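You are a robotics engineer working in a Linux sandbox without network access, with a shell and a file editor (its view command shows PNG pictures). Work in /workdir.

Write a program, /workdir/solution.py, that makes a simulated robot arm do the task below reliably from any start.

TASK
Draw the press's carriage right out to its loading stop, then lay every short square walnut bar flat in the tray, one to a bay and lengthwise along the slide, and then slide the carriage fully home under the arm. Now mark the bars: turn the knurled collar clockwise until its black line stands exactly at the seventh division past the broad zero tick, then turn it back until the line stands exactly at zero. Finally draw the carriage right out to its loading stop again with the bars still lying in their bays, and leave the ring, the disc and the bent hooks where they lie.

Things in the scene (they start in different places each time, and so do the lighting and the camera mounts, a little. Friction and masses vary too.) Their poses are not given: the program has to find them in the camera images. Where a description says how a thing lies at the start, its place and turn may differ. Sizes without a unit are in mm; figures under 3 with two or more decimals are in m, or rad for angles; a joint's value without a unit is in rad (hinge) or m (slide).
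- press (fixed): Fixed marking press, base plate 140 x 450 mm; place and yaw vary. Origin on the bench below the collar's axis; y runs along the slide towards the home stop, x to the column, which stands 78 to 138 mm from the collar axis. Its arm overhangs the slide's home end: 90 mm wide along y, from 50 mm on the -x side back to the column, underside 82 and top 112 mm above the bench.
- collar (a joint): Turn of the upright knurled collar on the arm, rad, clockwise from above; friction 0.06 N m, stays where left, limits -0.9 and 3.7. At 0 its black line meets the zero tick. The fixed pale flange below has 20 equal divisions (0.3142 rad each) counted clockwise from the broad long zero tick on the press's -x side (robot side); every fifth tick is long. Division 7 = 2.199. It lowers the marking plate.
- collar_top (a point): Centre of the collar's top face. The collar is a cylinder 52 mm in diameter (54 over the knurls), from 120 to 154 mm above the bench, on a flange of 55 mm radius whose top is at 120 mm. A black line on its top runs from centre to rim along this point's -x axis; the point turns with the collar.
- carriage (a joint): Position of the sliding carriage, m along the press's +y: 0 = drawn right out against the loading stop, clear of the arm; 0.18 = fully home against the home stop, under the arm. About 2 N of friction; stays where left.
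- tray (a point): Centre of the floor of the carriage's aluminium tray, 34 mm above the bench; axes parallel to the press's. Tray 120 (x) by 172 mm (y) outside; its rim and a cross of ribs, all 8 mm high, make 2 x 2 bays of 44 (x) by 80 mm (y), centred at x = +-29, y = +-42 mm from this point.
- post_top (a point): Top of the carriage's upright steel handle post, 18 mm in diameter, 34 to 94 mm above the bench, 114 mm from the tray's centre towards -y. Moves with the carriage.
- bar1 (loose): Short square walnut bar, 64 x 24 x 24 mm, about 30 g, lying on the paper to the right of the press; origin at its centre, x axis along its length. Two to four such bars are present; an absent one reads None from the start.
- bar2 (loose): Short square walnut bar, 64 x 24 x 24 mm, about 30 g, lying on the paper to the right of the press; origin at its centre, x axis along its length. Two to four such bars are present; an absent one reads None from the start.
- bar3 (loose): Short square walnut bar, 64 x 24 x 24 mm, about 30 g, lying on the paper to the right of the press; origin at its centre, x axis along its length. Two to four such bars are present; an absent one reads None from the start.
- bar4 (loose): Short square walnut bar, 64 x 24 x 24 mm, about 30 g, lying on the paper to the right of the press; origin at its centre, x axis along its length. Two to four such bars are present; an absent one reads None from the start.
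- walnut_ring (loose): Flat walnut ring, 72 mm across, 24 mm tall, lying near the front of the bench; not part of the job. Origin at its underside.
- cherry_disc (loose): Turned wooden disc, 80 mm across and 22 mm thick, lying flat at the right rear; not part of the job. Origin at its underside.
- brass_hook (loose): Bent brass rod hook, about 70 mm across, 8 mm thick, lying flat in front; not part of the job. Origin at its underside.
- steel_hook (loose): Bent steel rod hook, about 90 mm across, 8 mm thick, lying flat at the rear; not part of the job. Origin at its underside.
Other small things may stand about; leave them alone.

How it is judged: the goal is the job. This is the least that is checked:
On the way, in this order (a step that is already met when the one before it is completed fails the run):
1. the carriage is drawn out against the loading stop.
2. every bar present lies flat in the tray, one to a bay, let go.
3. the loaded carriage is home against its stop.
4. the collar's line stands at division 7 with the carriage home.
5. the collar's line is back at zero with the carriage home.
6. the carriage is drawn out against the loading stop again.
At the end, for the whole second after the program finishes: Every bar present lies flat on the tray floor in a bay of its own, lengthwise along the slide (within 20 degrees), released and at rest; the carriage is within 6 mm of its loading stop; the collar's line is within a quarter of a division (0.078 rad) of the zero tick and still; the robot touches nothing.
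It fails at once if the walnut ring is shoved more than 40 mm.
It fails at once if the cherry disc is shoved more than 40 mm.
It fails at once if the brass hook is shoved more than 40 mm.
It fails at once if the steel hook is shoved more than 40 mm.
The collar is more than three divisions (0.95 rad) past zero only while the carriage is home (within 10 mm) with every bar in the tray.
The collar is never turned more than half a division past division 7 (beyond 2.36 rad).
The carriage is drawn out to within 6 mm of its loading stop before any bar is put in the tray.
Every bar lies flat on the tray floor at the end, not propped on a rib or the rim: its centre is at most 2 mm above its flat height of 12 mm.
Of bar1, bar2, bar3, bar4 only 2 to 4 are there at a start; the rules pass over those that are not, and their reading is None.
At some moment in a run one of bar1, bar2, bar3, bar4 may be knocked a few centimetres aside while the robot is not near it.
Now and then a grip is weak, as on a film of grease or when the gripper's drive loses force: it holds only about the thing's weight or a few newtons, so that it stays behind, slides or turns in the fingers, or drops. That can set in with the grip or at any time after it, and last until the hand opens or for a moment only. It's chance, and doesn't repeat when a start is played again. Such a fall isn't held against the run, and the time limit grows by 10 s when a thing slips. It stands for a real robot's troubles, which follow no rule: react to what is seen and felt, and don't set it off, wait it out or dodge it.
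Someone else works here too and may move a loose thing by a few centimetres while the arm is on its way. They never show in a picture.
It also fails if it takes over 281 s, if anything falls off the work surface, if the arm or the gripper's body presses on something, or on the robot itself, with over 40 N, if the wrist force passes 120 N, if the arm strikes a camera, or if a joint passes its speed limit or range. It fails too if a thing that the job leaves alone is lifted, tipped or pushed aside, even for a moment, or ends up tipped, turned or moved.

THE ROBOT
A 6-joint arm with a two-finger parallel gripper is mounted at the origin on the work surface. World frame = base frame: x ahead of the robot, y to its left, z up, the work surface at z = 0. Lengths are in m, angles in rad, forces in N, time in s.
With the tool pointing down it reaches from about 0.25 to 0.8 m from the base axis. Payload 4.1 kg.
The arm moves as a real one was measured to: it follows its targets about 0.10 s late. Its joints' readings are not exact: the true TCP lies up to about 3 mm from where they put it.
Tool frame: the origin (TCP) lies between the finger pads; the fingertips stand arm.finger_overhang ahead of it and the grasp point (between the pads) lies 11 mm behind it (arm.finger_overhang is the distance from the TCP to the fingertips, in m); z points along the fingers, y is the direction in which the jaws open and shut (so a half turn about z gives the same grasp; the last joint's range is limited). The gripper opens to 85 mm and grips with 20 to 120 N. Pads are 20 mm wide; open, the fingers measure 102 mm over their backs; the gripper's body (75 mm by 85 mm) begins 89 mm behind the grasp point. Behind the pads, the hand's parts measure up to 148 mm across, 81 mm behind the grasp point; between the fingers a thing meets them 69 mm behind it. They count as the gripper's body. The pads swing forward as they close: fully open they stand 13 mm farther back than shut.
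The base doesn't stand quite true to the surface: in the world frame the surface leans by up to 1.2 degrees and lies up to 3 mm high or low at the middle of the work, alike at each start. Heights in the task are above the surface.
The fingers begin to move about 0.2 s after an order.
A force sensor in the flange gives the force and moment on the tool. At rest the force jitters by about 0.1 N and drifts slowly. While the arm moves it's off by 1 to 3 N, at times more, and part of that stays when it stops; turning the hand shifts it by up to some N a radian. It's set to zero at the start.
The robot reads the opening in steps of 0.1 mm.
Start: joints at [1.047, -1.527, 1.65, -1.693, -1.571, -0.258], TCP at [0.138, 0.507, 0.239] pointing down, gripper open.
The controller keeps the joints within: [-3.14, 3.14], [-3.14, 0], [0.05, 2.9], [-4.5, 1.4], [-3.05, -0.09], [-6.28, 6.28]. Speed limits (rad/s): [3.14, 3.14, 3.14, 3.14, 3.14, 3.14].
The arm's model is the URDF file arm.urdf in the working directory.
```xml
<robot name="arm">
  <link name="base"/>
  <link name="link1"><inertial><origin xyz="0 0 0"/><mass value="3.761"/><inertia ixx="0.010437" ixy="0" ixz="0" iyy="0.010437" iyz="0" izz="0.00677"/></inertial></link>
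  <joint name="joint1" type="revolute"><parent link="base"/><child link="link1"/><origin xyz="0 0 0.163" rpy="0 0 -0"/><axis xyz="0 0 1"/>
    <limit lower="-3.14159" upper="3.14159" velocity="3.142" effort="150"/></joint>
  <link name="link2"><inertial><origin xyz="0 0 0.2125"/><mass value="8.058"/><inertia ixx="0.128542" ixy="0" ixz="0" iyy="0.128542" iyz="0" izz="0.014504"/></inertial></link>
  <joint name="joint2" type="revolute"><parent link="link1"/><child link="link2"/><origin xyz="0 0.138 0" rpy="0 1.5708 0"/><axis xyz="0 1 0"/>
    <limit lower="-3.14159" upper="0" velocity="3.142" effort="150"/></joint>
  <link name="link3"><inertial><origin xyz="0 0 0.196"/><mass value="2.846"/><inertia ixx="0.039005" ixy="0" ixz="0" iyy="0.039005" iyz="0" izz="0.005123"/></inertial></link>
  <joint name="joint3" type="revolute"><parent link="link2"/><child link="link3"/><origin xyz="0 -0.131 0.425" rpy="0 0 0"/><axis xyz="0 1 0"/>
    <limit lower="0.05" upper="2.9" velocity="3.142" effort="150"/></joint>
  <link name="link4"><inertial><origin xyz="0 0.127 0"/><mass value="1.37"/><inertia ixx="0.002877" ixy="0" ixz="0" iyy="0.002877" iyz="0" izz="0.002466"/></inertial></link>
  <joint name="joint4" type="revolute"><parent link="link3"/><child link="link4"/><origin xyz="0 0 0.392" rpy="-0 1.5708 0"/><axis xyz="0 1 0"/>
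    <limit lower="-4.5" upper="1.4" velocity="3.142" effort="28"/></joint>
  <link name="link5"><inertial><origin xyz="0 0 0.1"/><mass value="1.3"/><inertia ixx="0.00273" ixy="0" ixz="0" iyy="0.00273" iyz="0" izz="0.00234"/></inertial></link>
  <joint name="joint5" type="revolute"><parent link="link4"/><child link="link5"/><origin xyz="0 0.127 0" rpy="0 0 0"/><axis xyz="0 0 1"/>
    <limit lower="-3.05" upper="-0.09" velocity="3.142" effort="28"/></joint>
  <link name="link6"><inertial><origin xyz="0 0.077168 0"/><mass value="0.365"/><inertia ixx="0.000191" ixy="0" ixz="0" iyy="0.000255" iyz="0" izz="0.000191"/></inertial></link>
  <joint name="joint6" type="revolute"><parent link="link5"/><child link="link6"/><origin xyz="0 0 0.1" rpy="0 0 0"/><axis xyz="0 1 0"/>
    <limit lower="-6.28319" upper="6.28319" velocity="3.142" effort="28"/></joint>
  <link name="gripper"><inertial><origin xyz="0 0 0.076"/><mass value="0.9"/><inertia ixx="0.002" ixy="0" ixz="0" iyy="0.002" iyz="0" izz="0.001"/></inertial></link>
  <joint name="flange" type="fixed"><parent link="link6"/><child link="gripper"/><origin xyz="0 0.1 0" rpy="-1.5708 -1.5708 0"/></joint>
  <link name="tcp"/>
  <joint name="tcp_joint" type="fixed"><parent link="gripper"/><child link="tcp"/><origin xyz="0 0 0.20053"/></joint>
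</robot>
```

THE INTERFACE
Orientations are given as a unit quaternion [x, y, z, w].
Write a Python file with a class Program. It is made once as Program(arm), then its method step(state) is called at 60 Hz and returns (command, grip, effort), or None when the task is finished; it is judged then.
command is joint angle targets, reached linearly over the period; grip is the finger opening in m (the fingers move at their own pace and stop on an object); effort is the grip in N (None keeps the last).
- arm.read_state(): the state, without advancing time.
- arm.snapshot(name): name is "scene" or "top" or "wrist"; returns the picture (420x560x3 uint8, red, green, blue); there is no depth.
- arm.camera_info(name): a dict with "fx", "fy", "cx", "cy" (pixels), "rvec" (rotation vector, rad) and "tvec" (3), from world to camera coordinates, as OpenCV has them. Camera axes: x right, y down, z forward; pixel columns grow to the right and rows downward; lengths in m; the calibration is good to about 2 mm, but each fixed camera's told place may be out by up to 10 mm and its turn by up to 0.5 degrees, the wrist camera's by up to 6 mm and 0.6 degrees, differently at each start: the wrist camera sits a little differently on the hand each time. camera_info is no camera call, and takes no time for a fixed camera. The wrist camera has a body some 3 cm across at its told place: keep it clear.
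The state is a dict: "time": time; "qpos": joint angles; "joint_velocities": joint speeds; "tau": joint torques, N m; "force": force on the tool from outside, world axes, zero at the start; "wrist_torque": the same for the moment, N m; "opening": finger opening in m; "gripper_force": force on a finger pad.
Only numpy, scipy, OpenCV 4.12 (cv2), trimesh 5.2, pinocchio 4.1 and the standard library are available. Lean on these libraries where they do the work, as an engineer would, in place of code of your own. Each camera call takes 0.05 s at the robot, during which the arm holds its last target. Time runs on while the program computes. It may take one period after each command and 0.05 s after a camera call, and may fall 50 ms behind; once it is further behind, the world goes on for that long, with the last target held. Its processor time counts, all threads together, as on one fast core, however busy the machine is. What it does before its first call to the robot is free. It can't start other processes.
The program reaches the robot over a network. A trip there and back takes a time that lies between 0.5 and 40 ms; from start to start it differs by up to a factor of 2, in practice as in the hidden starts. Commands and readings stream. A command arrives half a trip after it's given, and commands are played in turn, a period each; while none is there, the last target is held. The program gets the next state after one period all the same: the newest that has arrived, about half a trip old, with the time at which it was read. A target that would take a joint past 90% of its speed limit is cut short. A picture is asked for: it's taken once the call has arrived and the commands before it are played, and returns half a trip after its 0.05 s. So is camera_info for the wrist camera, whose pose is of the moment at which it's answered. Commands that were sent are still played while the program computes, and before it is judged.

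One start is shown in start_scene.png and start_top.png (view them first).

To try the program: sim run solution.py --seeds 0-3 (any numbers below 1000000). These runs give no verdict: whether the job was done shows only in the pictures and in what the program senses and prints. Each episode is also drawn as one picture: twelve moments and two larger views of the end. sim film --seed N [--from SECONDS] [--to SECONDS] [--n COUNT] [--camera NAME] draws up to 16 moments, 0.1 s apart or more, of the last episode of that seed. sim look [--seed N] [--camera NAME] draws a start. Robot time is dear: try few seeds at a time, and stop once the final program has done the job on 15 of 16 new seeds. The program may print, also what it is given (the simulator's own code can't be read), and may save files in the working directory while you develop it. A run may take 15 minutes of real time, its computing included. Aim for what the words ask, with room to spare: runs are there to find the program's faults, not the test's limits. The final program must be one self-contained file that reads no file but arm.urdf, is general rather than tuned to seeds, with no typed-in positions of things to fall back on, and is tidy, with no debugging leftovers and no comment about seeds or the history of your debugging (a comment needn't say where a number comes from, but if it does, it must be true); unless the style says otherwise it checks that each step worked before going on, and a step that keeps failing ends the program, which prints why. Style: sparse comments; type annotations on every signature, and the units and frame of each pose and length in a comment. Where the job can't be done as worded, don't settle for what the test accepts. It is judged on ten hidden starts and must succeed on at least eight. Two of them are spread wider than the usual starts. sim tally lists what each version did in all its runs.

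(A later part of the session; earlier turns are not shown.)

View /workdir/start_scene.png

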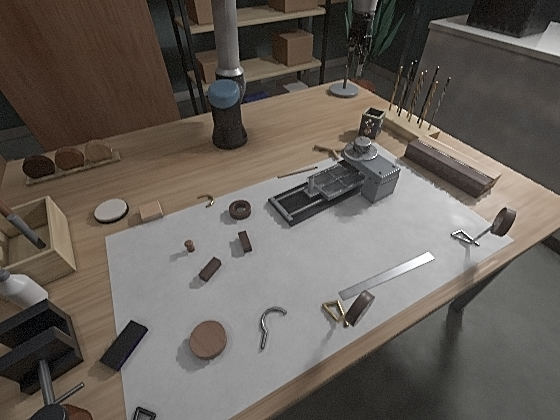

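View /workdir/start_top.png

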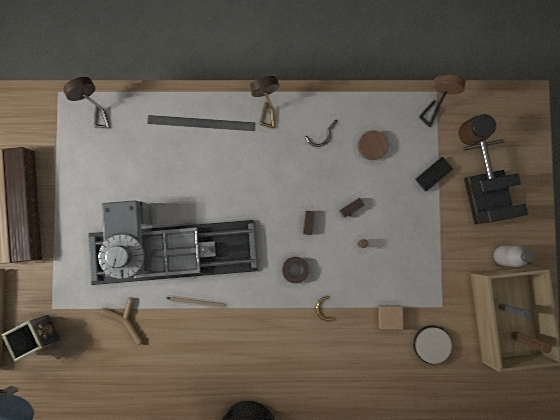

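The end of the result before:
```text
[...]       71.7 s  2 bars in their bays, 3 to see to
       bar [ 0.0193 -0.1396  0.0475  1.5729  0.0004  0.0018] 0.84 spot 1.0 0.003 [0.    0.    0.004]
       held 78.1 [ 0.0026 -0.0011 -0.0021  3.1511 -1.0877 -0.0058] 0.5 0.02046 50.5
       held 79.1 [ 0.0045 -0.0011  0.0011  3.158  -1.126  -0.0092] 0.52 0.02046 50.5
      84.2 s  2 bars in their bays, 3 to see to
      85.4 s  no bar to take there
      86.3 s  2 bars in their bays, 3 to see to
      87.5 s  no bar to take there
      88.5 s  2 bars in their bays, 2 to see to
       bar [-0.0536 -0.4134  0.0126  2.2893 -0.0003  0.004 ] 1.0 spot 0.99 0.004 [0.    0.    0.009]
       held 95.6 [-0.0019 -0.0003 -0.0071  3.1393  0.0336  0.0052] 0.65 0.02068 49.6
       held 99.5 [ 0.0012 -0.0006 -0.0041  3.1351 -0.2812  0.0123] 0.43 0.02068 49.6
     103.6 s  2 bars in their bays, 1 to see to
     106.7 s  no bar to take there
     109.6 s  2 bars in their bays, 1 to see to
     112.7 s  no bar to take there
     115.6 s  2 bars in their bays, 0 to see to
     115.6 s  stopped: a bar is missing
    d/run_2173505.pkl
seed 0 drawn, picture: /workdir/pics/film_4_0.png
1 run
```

```bash
cd /workdir; cat > show.py <<'E'
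import sys,pickle,cv2,numpy as np
d=pickle.load(open(sys.argv[1],'rb')); a,b=float(sys.argv[2]),float(sys.argv[3])
ims=[]
for s in d['shots']:
    if a<=s['t']<=b and (s['n']=='wrist' or len(sys.argv)>4):
        im=s['im'][...,::-1].copy(); cv2.putText(im,'%.1f'%s['t'],(5,20),0,.7,(0,255,255),2); ims.append(im)
while len(ims)%4: ims.append(ims[0]*0)
cv2.imwrite('m.png',np.vstack([np.hstack(ims[i:i+4]) for i in range(0,len(ims),4)]))
E
cat > plot.py <<'E'
import sys,pickle,numpy as np
np.set_printoptions(precision=4,suppress=True,linewidth=160)
L=pickle.load(open(sys.argv[1],'rb'))['log']
for r in L[(L[:,0]>float(sys.argv[2]))&(L[:,0]<float(sys.argv[3]))][::int(sys.argv[4])]: print('%.2f  %.1f %.1f %.1f  %.3f  F %.1f %.1f %.1f  op %.1f g %.0f'%(r[0],*r[1:4]*1000,*r[4:8],r[8]*1000,r[9]))
E
python3 show.py d/run_2173505.pkl 22 86; python3 plot.py d/run_2173505.pkl 14 21 12;python3 plot.py d/run_2173505.pkl 27.5 38 9
```

View /workdir/m.png

```text
14.02  0.0 -170.0 101.5  0.000  F 5.2 -5.3 0.3  op 42.0 g 0
14.22  0.0 -170.0 91.6  -0.000  F 5.2 -5.5 0.2  op 42.0 g 0
14.42  0.0 -170.0 82.1  0.000  F 5.6 -5.3 -0.0  op 42.0 g 0
14.62  -0.0 -170.0 80.0  -0.000  F 5.3 -5.6 0.3  op 42.0 g 0
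14.82  -0.0 -170.0 80.0  -0.000  F 5.2 -5.7 -0.0  op 42.0 g 0
15.02  0.0 -170.0 80.0  -0.000  F 5.0 -5.7 0.1  op 21.1 g 0
15.22  0.0 -169.9 80.1  0.000  F 3.9 -5.5 2.8  op 16.4 g 22
15.42  0.0 -174.4 80.1  0.001  F 4.1 -2.6 2.3  op 16.4 g 22
15.62  -0.0 -189.6 80.1  0.000  F 5.1 -2.6 2.9  op 16.4 g 22
15.82  -0.1 -205.5 80.1  0.000  F 3.1 -2.7 2.9  op 16.4 g 23
16.02  -0.1 -221.4 80.1  0.000  F 2.5 -2.8 3.6  op 16.4 g 23
16.22  -0.1 -237.3 80.2  0.000  F 2.1 -2.7 4.7  op 16.4 g 23
16.42  -0.1 -253.3 80.2  0.000  F 1.5 -3.3 5.3  op 16.4 g 23
16.62  -0.1 -269.2 80.2  0.000  F 0.8 -2.9 6.1  op 16.4 g 23
16.82  -0.1 -284.3 80.2  0.000  F 0.6 -3.5 7.2  op 16.4 g 23
17.02  -0.1 -287.8 80.2  0.000  F 0.8 -3.2 6.9  op 16.4 g 23
17.22  -0.1 -288.8 80.2  0.000  F 0.6 -3.2 6.9  op 16.4 g 23
17.42  -0.1 -290.0 80.2  0.000  F 0.4 -3.6 6.6  op 16.4 g 23
17.62  -0.1 -291.2 80.2  0.000  F 0.2 -3.6 6.4  op 16.4 g 23
17.82  -0.1 -292.4 80.2  0.000  F -0.3 -3.2 7.0  op 16.4 g 23
18.02  -0.1 -293.6 80.2  0.000  F -0.1 -3.0 6.9  op 16.4 g 23
18.22  -0.1 -294.8 80.2  0.000  F 0.2 -3.3 7.2  op 16.4 g 23
18.42  -0.1 -295.8 80.2  0.000  F 0.4 -0.0 7.1  op 16.4 g 23
18.62  -0.2 -295.6 80.3  0.001  F 3.3 -0.8 2.9  op 16.4 g 23
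18.82  -0.2 -295.6 80.3  0.001  F 3.6 -1.8 2.5  op 16.4 g 22
19.02  -0.2 -295.6 80.3  0.001  F 3.8 -2.2 2.5  op 16.4 g 22
19.22  -0.2 -295.6 80.4  0.001  F 2.5 -1.5 5.1  op 14.7 g 46
19.42  -0.1 -295.9 80.2  0.001  F 5.2 -5.6 0.1  op 35.6 g 0
19.62  -0.1 -295.9 80.2  0.001  F 5.3 -5.3 -0.1  op 42.0 g 0
19.82  -0.2 -295.9 81.4  0.001  F 5.0 -5.8 -0.7  op 42.0 g 0
20.02  -0.4 -295.9 103.8  0.001  F 5.1 -5.1 -2.5  op 42.0 g 0
20.22  0.2 -295.9 154.3  0.001  F 4.6 -6.0 0.9  op 42.0 g 0
20.42  0.2 -295.9 182.4  0.001  F 5.7 -5.3 0.5  op 42.0 g 0
20.62  -0.2 -295.9 185.0  0.001  F 6.2 -5.2 -0.7  op 42.0 g 0
20.82  -13.1 -293.9 184.9  0.000  F 6.4 -6.0 -0.2  op 42.0 g 0
27.52  7.4 -607.2 54.4  -2.966  F -6.0 -6.6 -0.5  op 42.0 g 0
27.67  7.4 -607.1 50.4  -2.965  F -6.9 -7.3 0.2  op 42.0 g 0
27.82  7.6 -607.2 47.0  -2.965  F -6.4 -7.3 0.4  op 42.0 g 0
27.97  7.5 -607.2 41.2  -2.965  F -6.9 -8.0 -0.0  op 42.0 g 0
28.12  7.5 -607.2 35.2  -2.965  F -6.7 -7.2 0.5  op 42.0 g 0
28.27  7.5 -607.2 29.3  -2.965  F -6.9 -7.3 -0.2  op 42.0 g 0
28.42  7.5 -607.2 23.3  -2.965  F -6.9 -7.2 0.8  op 42.0 g 0
28.57  7.5 -607.2 17.6  -2.965  F -6.1 -7.8 -0.3  op 42.0 g 0
28.72  7.5 -607.1 15.5  -2.965  F -5.9 -6.8 0.3  op 42.0 g 0
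28.87  7.5 -607.2 15.4  -2.965  F -6.0 -6.5 0.4  op 42.0 g 0
29.02  7.5 -607.2 15.4  -2.965  F -5.9 -6.7 0.5  op 42.0 g 0
29.17  7.6 -607.3 15.6  -2.965  F -7.4 -7.2 9.3  op 21.6 g 37
29.32  7.8 -607.4 15.8  -2.965  F -6.6 -6.8 4.9  op 20.7 g 51
29.47  7.4 -607.1 16.6  -2.965  F -6.2 -6.8 -1.0  op 20.7 g 50
29.62  7.4 -607.2 25.4  -2.965  F -6.8 -6.8 -1.5  op 20.7 g 50
29.77  7.7 -607.3 34.3  -2.965  F -6.5 -6.9 -0.0  op 20.7 g 50
29.92  7.5 -607.2 35.4  -2.965  F -6.7 -6.7 -0.5  op 20.7 g 50
30.12  7.5 -607.2 35.4  -2.965  F -6.4 -7.0 -0.7  op 20.7 g 50
30.27  7.3 -607.0 38.7  -2.965  F -6.1 -6.9 -1.6  op 20.7 g 50
30.42  7.4 -607.1 58.5  -2.965  F -5.7 -7.8 -1.0  op 20.7 g 50
30.57  7.7 -607.3 85.6  -2.965  F -6.4 -8.2 0.4  op 20.7 g 50
30.72  7.8 -607.3 98.9  -2.965  F -6.9 -7.0 0.2  op 20.7 g 50
30.87  7.5 -607.0 100.0  -2.964  F -6.3 -7.6 0.1  op 20.7 g 50
31.02  5.1 -600.5 99.9  -2.937  F -5.9 -9.0 -0.4  op 20.7 g 50
31.17  -4.7 -573.0 99.9  -2.825  F -5.7 -9.3 -1.0  op 20.7 g 50
31.32  -20.6 -527.7 100.0  -2.641  F -4.8 -9.6 -0.7  op 20.7 g 50
31.47  -38.0 -478.8 100.1  -2.442  F -6.0 -9.7 0.4  op 20.7 g 50
31.62  -55.4 -429.8 100.1  -2.242  F -4.3 -11.2 0.3  op 20.7 g 50
31.77  -72.9 -380.7 100.1  -2.043  F -2.6 -10.0 -0.6  op 20.7 g 50
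31.92  -90.3 -331.9 100.0  -1.843  F -2.6 -11.5 -1.2  op 20.7 g 50
32.07  -105.6 -289.5 100.0  -1.670  F -1.2 -10.3 -0.4  op 20.7 g 50
32.22  -113.5 -268.0 100.0  -1.583  F -0.5 -10.8 -0.6  op 20.7 g 50
32.37  -115.0 -264.1 100.0  -1.566  F -0.6 -11.6 -0.1  op 20.7 g 50
32.52  -115.0 -262.5 100.0  -1.566  F -0.2 -12.7 -0.6  op 20.7 g 50
32.67  -114.9 -247.4 100.0  -1.566  F -0.1 -14.0 -0.9  op 20.7 g 50
32.82  -114.6 -208.7 100.1  -1.566  F -0.0 -12.8 0.4  op 20.7 g 50
32.97  -114.7 -165.4 100.1  -1.565  F -0.0 -11.0 -0.6  op 20.7 g 50
33.12  -115.0 -142.8 100.0  -1.564  F 0.2 -10.3 -0.2  op 20.7 g 50
33.27  -115.1 -138.6 99.9  -1.565  F 0.4 -12.1 -0.5  op 20.7 g 50
33.42  -113.6 -138.5 99.9  -1.565  F -0.9 -12.1 -0.4  op 20.7 g 50
33.57  -98.2 -138.3 100.1  -1.565  F -1.5 -12.1 -0.2  op 20.7 g 50
33.72  -58.8 -138.2 100.4  -1.565  F -1.2 -11.4 -0.6  op 20.7 g 50
33.87  -11.1 -138.4 100.2  -1.565  F 1.1 -11.9 0.3  op 20.7 g 50
34.02  20.1 -138.6 99.9  -1.566  F 0.5 -11.8 0.9  op 20.7 g 50
34.17  28.5 -138.5 99.8  -1.566  F -0.2 -11.9 -0.5  op 20.7 g 50
34.32  29.2 -138.5 99.9  -1.565  F -0.3 -11.8 -0.7  op 20.7 g 50
34.52  29.3 -138.4 99.7  -1.565  F -0.4 -11.6 0.6  op 20.7 g 50
34.67  29.9 -138.2 91.6  -1.565  F -0.4 -11.3 -0.3  op 20.7 g 50
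34.83  30.1 -138.1 88.3  -1.565  F -0.1 -11.9 -0.2  op 20.7 g 50
34.98  30.1 -138.1 88.3  -1.565  F 0.1 -12.0 -0.2  op 20.7 g 50
35.12  30.2 -138.1 87.5  -1.565  F 0.3 -12.1 -0.1  op 20.7 g 50
35.27  30.2 -138.1 83.1  -1.565  F -0.7 -12.1 -0.1  op 20.7 g 50
35.42  30.2 -138.1 77.9  -1.565  F 0.0 -12.6 -0.2  op 20.7 g 50
35.58  30.1 -138.1 73.8  -1.565  F -0.2 -12.1 -0.3  op 20.7 g 50
35.73  30.1 -138.1 73.1  -1.565  F 0.2 -11.7 0.1  op 20.7 g 50
35.88  30.2 -138.1 71.9  -1.565  F -0.7 -12.2 -0.3  op 20.7 g 50
36.02  30.1 -138.1 70.4  -1.565  F -0.3 -12.3 1.0  op 20.7 g 50
36.17  30.1 -138.1 68.9  -1.565  F 0.1 -11.7 0.4  op 20.7 g 50
36.33  30.1 -138.1 67.4  -1.565  F -0.0 -11.7 -0.2  op 20.7 g 50
36.48  30.1 -138.1 65.9  -1.565  F 0.2 -11.5 -0.2  op 20.7 g 50
36.62  30.1 -138.1 64.6  -1.565  F -0.6 -11.7 -0.4  op 20.7 g 50
36.77  30.1 -138.1 64.3  -1.565  F -0.5 -11.5 -0.1  op 20.7 g 50
36.92  30.1 -138.1 64.3  -1.565  F -0.5 -11.7 -0.1  op 20.7 g 50
37.08  30.2 -138.1 64.3  -1.565  F -0.4 -11.7 0.4  op 34.1 g 0
37.23  30.2 -138.1 64.3  -1.565  F -0.4 -11.7 0.2  op 38.0 g 0
37.38  30.1 -138.1 64.4  -1.565  F 0.1 -11.7 0.2  op 38.0 g 0
37.52  29.9 -138.2 72.6  -1.565  F -0.3 -12.4 -1.4  op 38.0 g 0
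37.67  30.3 -138.1 91.9  -1.565  F -0.4 -12.4 0.9  op 38.0 g 0
37.83  30.4 -138.0 99.7  -1.565  F -0.0 -11.5 -0.4  op 38.0 g 0
37.98  30.1 -138.1 101.1  -1.565  F 0.2 -11.8 -1.0  op 39.4 g 0
```

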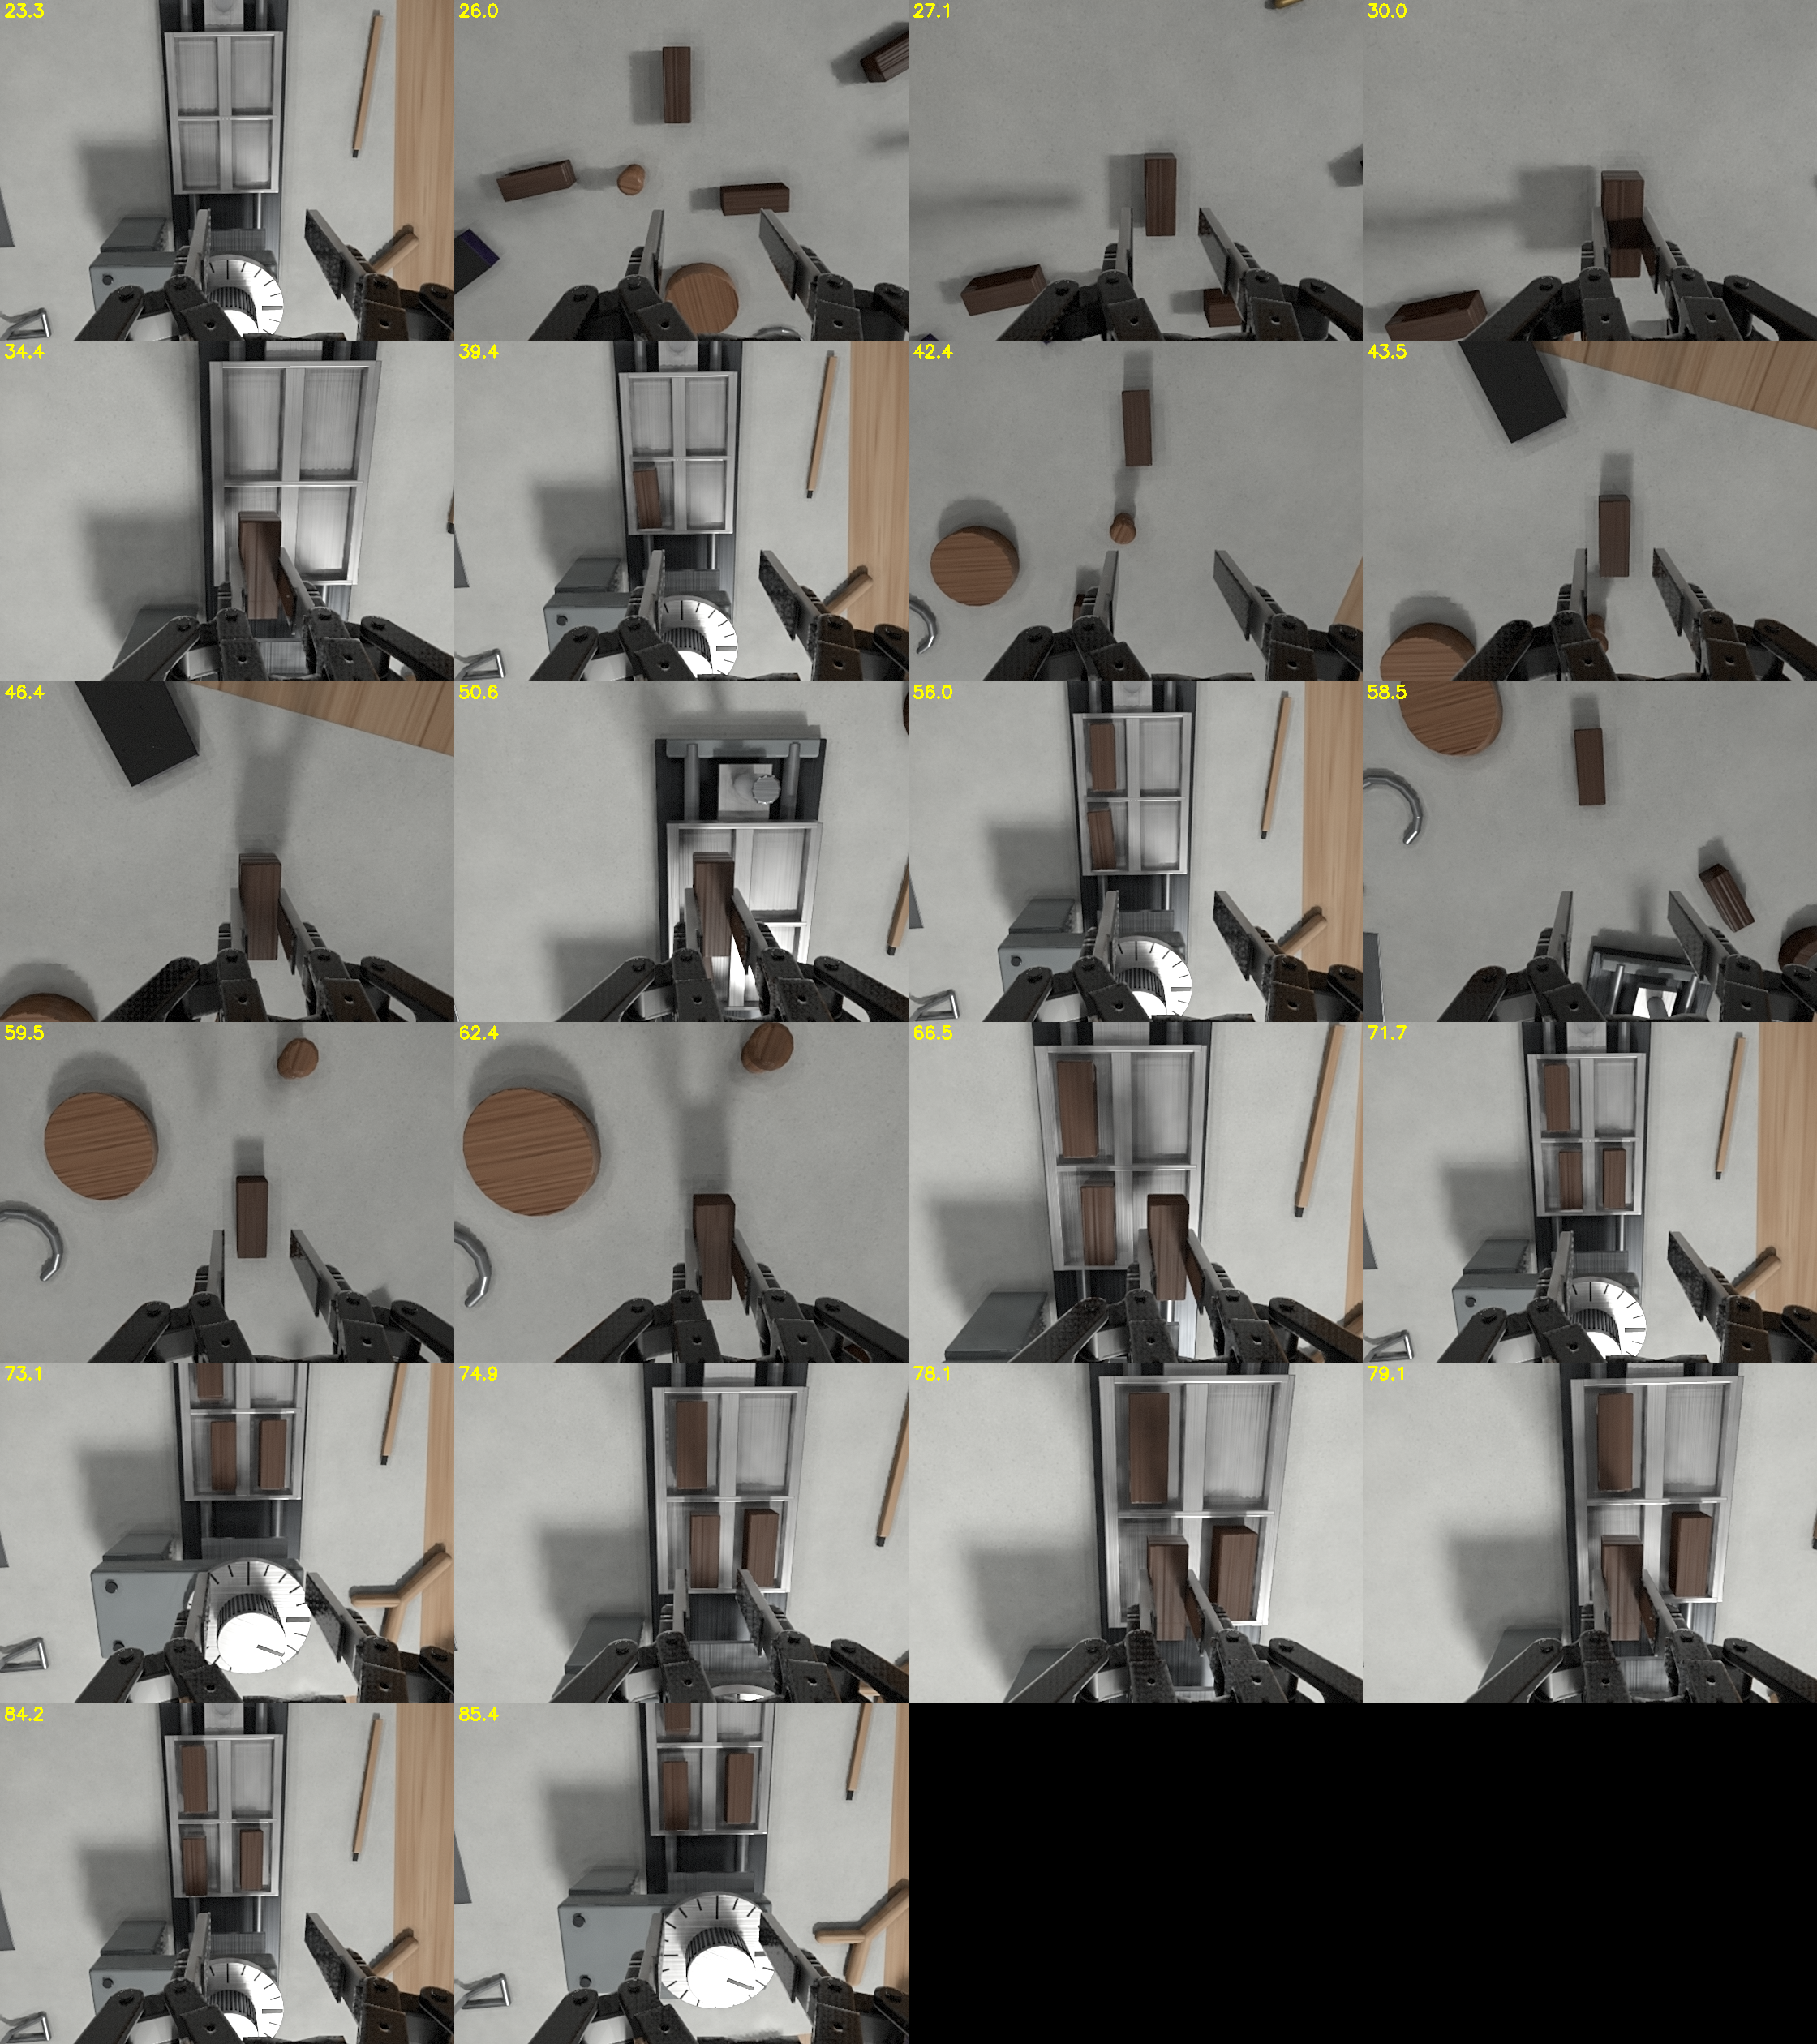

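```bash
cd /workdir; python3 plot.py d/run_2173505.pkl 18.35 18.7 1;python3 plot.py d/run_2173505.pkl 51.5 53.6 4;echo; python3 plot.py d/run_2173505.pkl 68.2 69.4 2
```

```text
18.37  -0.1 -295.7 80.2  0.000  F 0.1 -2.4 7.3  op 16.4 g 23
18.38  -0.1 -295.7 80.2  0.000  F 0.6 -0.7 7.3  op 16.4 g 23
18.40  -0.1 -295.7 80.2  0.000  F 0.6 -0.6 7.2  op 16.4 g 23
18.42  -0.1 -295.8 80.2  0.000  F 0.4 -0.0 7.1  op 16.4 g 23
18.43  -0.1 -295.8 80.2  0.000  F 0.3 0.6 7.4  op 16.4 g 23
18.45  -0.1 -295.8 80.2  0.000  F 0.3 1.2 7.3  op 16.4 g 23
18.47  -0.1 -295.8 80.2  0.000  F 0.7 1.8 7.1  op 16.4 g 23
18.48  -0.1 -295.9 80.2  0.001  F 0.6 2.5 7.1  op 16.4 g 23
18.50  -0.1 -295.9 80.2  0.001  F 0.6 3.0 7.4  op 16.4 g 23
18.52  -0.1 -295.9 80.2  0.001  F 0.9 3.8 7.4  op 16.4 g 23
18.53  -0.1 -295.9 80.2  0.001  F 0.9 4.6 7.5  op 16.4 g 23
18.55  -0.1 -295.9 80.2  0.001  F 1.2 4.5 7.3  op 16.4 g 23
18.57  -0.2 -295.8 80.3  0.001  F 1.7 2.6 6.1  op 16.4 g 23
18.58  -0.2 -295.7 80.3  0.001  F 2.7 0.8 4.3  op 16.4 g 23
18.60  -0.2 -295.6 80.3  0.001  F 2.9 -0.0 3.5  op 16.4 g 23
18.62  -0.2 -295.6 80.3  0.001  F 3.3 -0.8 2.9  op 16.4 g 23
18.63  -0.2 -295.6 80.3  0.001  F 3.9 -1.4 2.0  op 16.4 g 22
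18.65  -0.2 -295.6 80.3  0.001  F 3.8 -1.3 2.1  op 16.4 g 22
18.67  -0.2 -295.6 80.3  0.001  F 3.5 -1.8 2.3  op 16.4 g 22
18.68  -0.2 -295.6 80.3  0.001  F 3.7 -1.8 2.4  op 16.4 g 22
51.52  29.5 -223.9 75.0  -1.562  F 0.2 -11.2 0.1  op 20.0 g 56
51.58  29.5 -223.9 72.9  -1.562  F 0.2 -11.5 0.1  op 20.0 g 56
51.65  29.5 -223.9 70.6  -1.562  F -0.0 -11.8 -0.1  op 20.0 g 56
51.72  29.4 -223.9 68.3  -1.562  F -0.2 -12.3 0.1  op 20.0 g 56
51.78  29.4 -223.9 66.0  -1.562  F 0.1 -11.6 -0.2  op 20.0 g 56
51.85  29.4 -223.9 63.8  -1.562  F -0.2 -12.3 -0.3  op 20.0 g 56
51.92  29.3 -223.9 62.5  -1.562  F -0.5 -12.0 -0.7  op 20.0 g 56
51.98  29.4 -223.9 62.1  -1.562  F -0.6 -12.0 -0.4  op 20.0 g 56
52.05  29.4 -223.9 61.9  -1.562  F -0.6 -12.0 -0.6  op 20.0 g 56
52.12  29.4 -223.9 61.5  -1.562  F -0.7 -12.2 -0.7  op 20.0 g 56
52.18  29.4 -223.9 60.9  -1.562  F -0.3 -11.8 -0.6  op 20.0 g 56
52.25  29.4 -223.9 60.3  -1.562  F -0.3 -12.1 -0.8  op 20.0 g 56
52.32  29.4 -223.9 59.6  -1.562  F -0.3 -12.3 -0.8  op 20.0 g 56
52.38  29.4 -223.9 59.0  -1.562  F -0.3 -12.1 -0.5  op 20.0 g 56
52.45  29.4 -223.9 58.3  -1.562  F -0.1 -12.2 0.0  op 20.0 g 56
52.52  29.4 -223.9 57.6  -1.562  F 0.1 -11.9 -0.2  op 20.0 g 56
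52.58  29.4 -223.9 57.0  -1.562  F 0.1 -11.8 -0.4  op 20.0 g 56
52.65  29.4 -223.9 56.3  -1.562  F 0.4 -11.7 -0.2  op 20.0 g 56
52.72  29.4 -223.9 55.6  -1.562  F 0.0 -11.7 -0.6  op 20.0 g 56
52.78  29.4 -223.9 55.0  -1.562  F 0.4 -11.7 -0.6  op 20.0 g 56
52.85  29.4 -223.9 54.3  -1.562  F 0.6 -11.8 -0.2  op 20.0 g 56
52.92  29.4 -223.9 53.7  -1.562  F 0.1 -12.0 -0.1  op 20.0 g 56
52.98  29.5 -223.9 53.3  -1.562  F -0.4 -12.5 3.7  op 20.0 g 56
53.05  29.6 -223.9 53.3  -1.562  F -0.2 -11.8 2.7  op 20.0 g 56
53.12  29.6 -223.9 53.4  -1.562  F 0.0 -11.4 1.6  op 20.0 g 56
53.18  29.6 -223.9 53.4  -1.562  F 0.0 -11.0 1.2  op 20.0 g 56
53.25  29.6 -223.9 53.4  -1.562  F 0.1 -11.6 1.5  op 20.0 g 56
53.32  29.6 -223.9 53.4  -1.562  F 0.3 -11.5 1.5  op 20.0 g 56
53.38  29.5 -223.9 53.4  -1.562  F -0.3 -11.6 -0.1  op 23.7 g 8
53.45  29.5 -223.9 53.3  -1.562  F 0.0 -11.7 0.7  op 33.4 g 0
53.52  29.5 -223.9 53.3  -1.562  F 0.4 -11.6 0.5  op 38.0 g 0
53.58  29.5 -223.9 53.3  -1.562  F -0.2 -11.6 0.2  op 38.0 g 0

68.21  -28.7 -140.0 56.6  -1.566  F -0.1 -11.8 0.2  op 20.6 g 51
68.24  -28.7 -140.0 56.3  -1.566  F -0.3 -11.9 0.1  op 20.6 g 51
68.28  -28.7 -140.0 56.0  -1.566  F -0.2 -11.7 -0.2  op 20.6 g 51
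68.31  -28.7 -140.0 55.6  -1.566  F -0.3 -12.1 -0.3  op 20.6 g 51
68.34  -28.7 -140.0 55.3  -1.566  F -0.2 -11.7 -0.5  op 20.6 g 51
68.38  -28.7 -140.0 54.9  -1.566  F 0.2 -12.1 -0.2  op 20.6 g 51
68.41  -28.7 -140.0 54.6  -1.566  F 0.5 -12.0 -0.4  op 20.6 g 51
68.44  -28.7 -140.0 54.3  -1.566  F 0.0 -12.4 -0.2  op 20.6 g 51
68.47  -28.7 -140.0 53.9  -1.566  F 0.2 -11.8 -0.0  op 20.6 g 51
68.51  -28.7 -140.0 53.6  -1.566  F 0.2 -11.9 -0.2  op 20.6 g 51
68.54  -28.7 -140.0 53.3  -1.566  F -0.1 -11.9 -0.3  op 20.6 g 51
68.58  -28.7 -140.0 52.9  -1.566  F 0.2 -12.1 -0.2  op 20.6 g 51
68.61  -28.7 -140.0 52.6  -1.566  F -0.0 -12.1 -0.1  op 20.6 g 51
68.64  -28.7 -140.0 52.3  -1.566  F 0.0 -11.8 -0.4  op 20.6 g 51
68.67  -28.7 -140.0 51.9  -1.566  F -0.1 -12.4 0.1  op 20.6 g 51
68.71  -28.7 -140.0 51.6  -1.566  F -0.3 -11.8 -0.1  op 20.6 g 51
68.74  -28.7 -140.0 51.3  -1.566  F 0.2 -11.5 -0.0  op 20.6 g 51
68.78  -28.7 -140.0 51.0  -1.566  F -2.0 -12.6 7.5  op 20.6 g 51
68.81  -28.5 -139.9 51.0  -1.566  F -2.1 -12.1 8.8  op 20.6 g 51
68.84  -28.5 -139.9 51.0  -1.566  F -0.8 -11.5 3.3  op 20.6 g 51
68.88  -28.5 -139.9 51.1  -1.566  F -0.3 -11.2 1.6  op 20.6 g 51
68.91  -28.5 -139.9 51.1  -1.566  F -0.4 -11.7 1.2  op 20.6 g 51
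68.94  -28.6 -139.9 51.1  -1.566  F -0.1 -11.4 1.2  op 20.6 g 51
68.97  -28.6 -139.9 51.1  -1.566  F -0.3 -11.3 1.1  op 20.6 g 51
69.01  -28.6 -139.9 51.1  -1.566  F -0.2 -11.7 1.1  op 20.6 g 51
69.04  -28.6 -139.9 51.1  -1.566  F -0.3 -11.2 1.0  op 20.6 g 51
69.08  -28.6 -139.9 51.1  -1.566  F -0.5 -11.3 1.2  op 20.6 g 51
69.11  -28.6 -139.9 51.1  -1.566  F -0.3 -11.1 1.0  op 20.6 g 51
69.14  -28.6 -139.9 51.1  -1.566  F -0.2 -11.5 1.0  op 20.6 g 51
69.17  -28.6 -139.9 51.1  -1.566  F -0.3 -11.5 1.0  op 20.6 g 51
69.21  -28.6 -139.9 51.1  -1.566  F 0.1 -11.5 1.1  op 20.6 g 51
69.24  -28.6 -139.9 51.1  -1.566  F -0.3 -11.3 1.0  op 20.6 g 51
69.28  -28.6 -139.9 51.1  -1.566  F -0.6 -11.2 -0.2  op 22.1 g 30
69.31  -28.7 -139.9 51.0  -1.566  F -0.7 -11.2 0.1  op 26.6 g 0
69.34  -28.9 -140.0 50.9  -1.566  F -7.0 -11.0 4.7  op 31.5 g 3
69.38  -28.8 -139.9 51.0  -1.566  F -0.5 -11.2 -0.2  op 36.5 g 0
```

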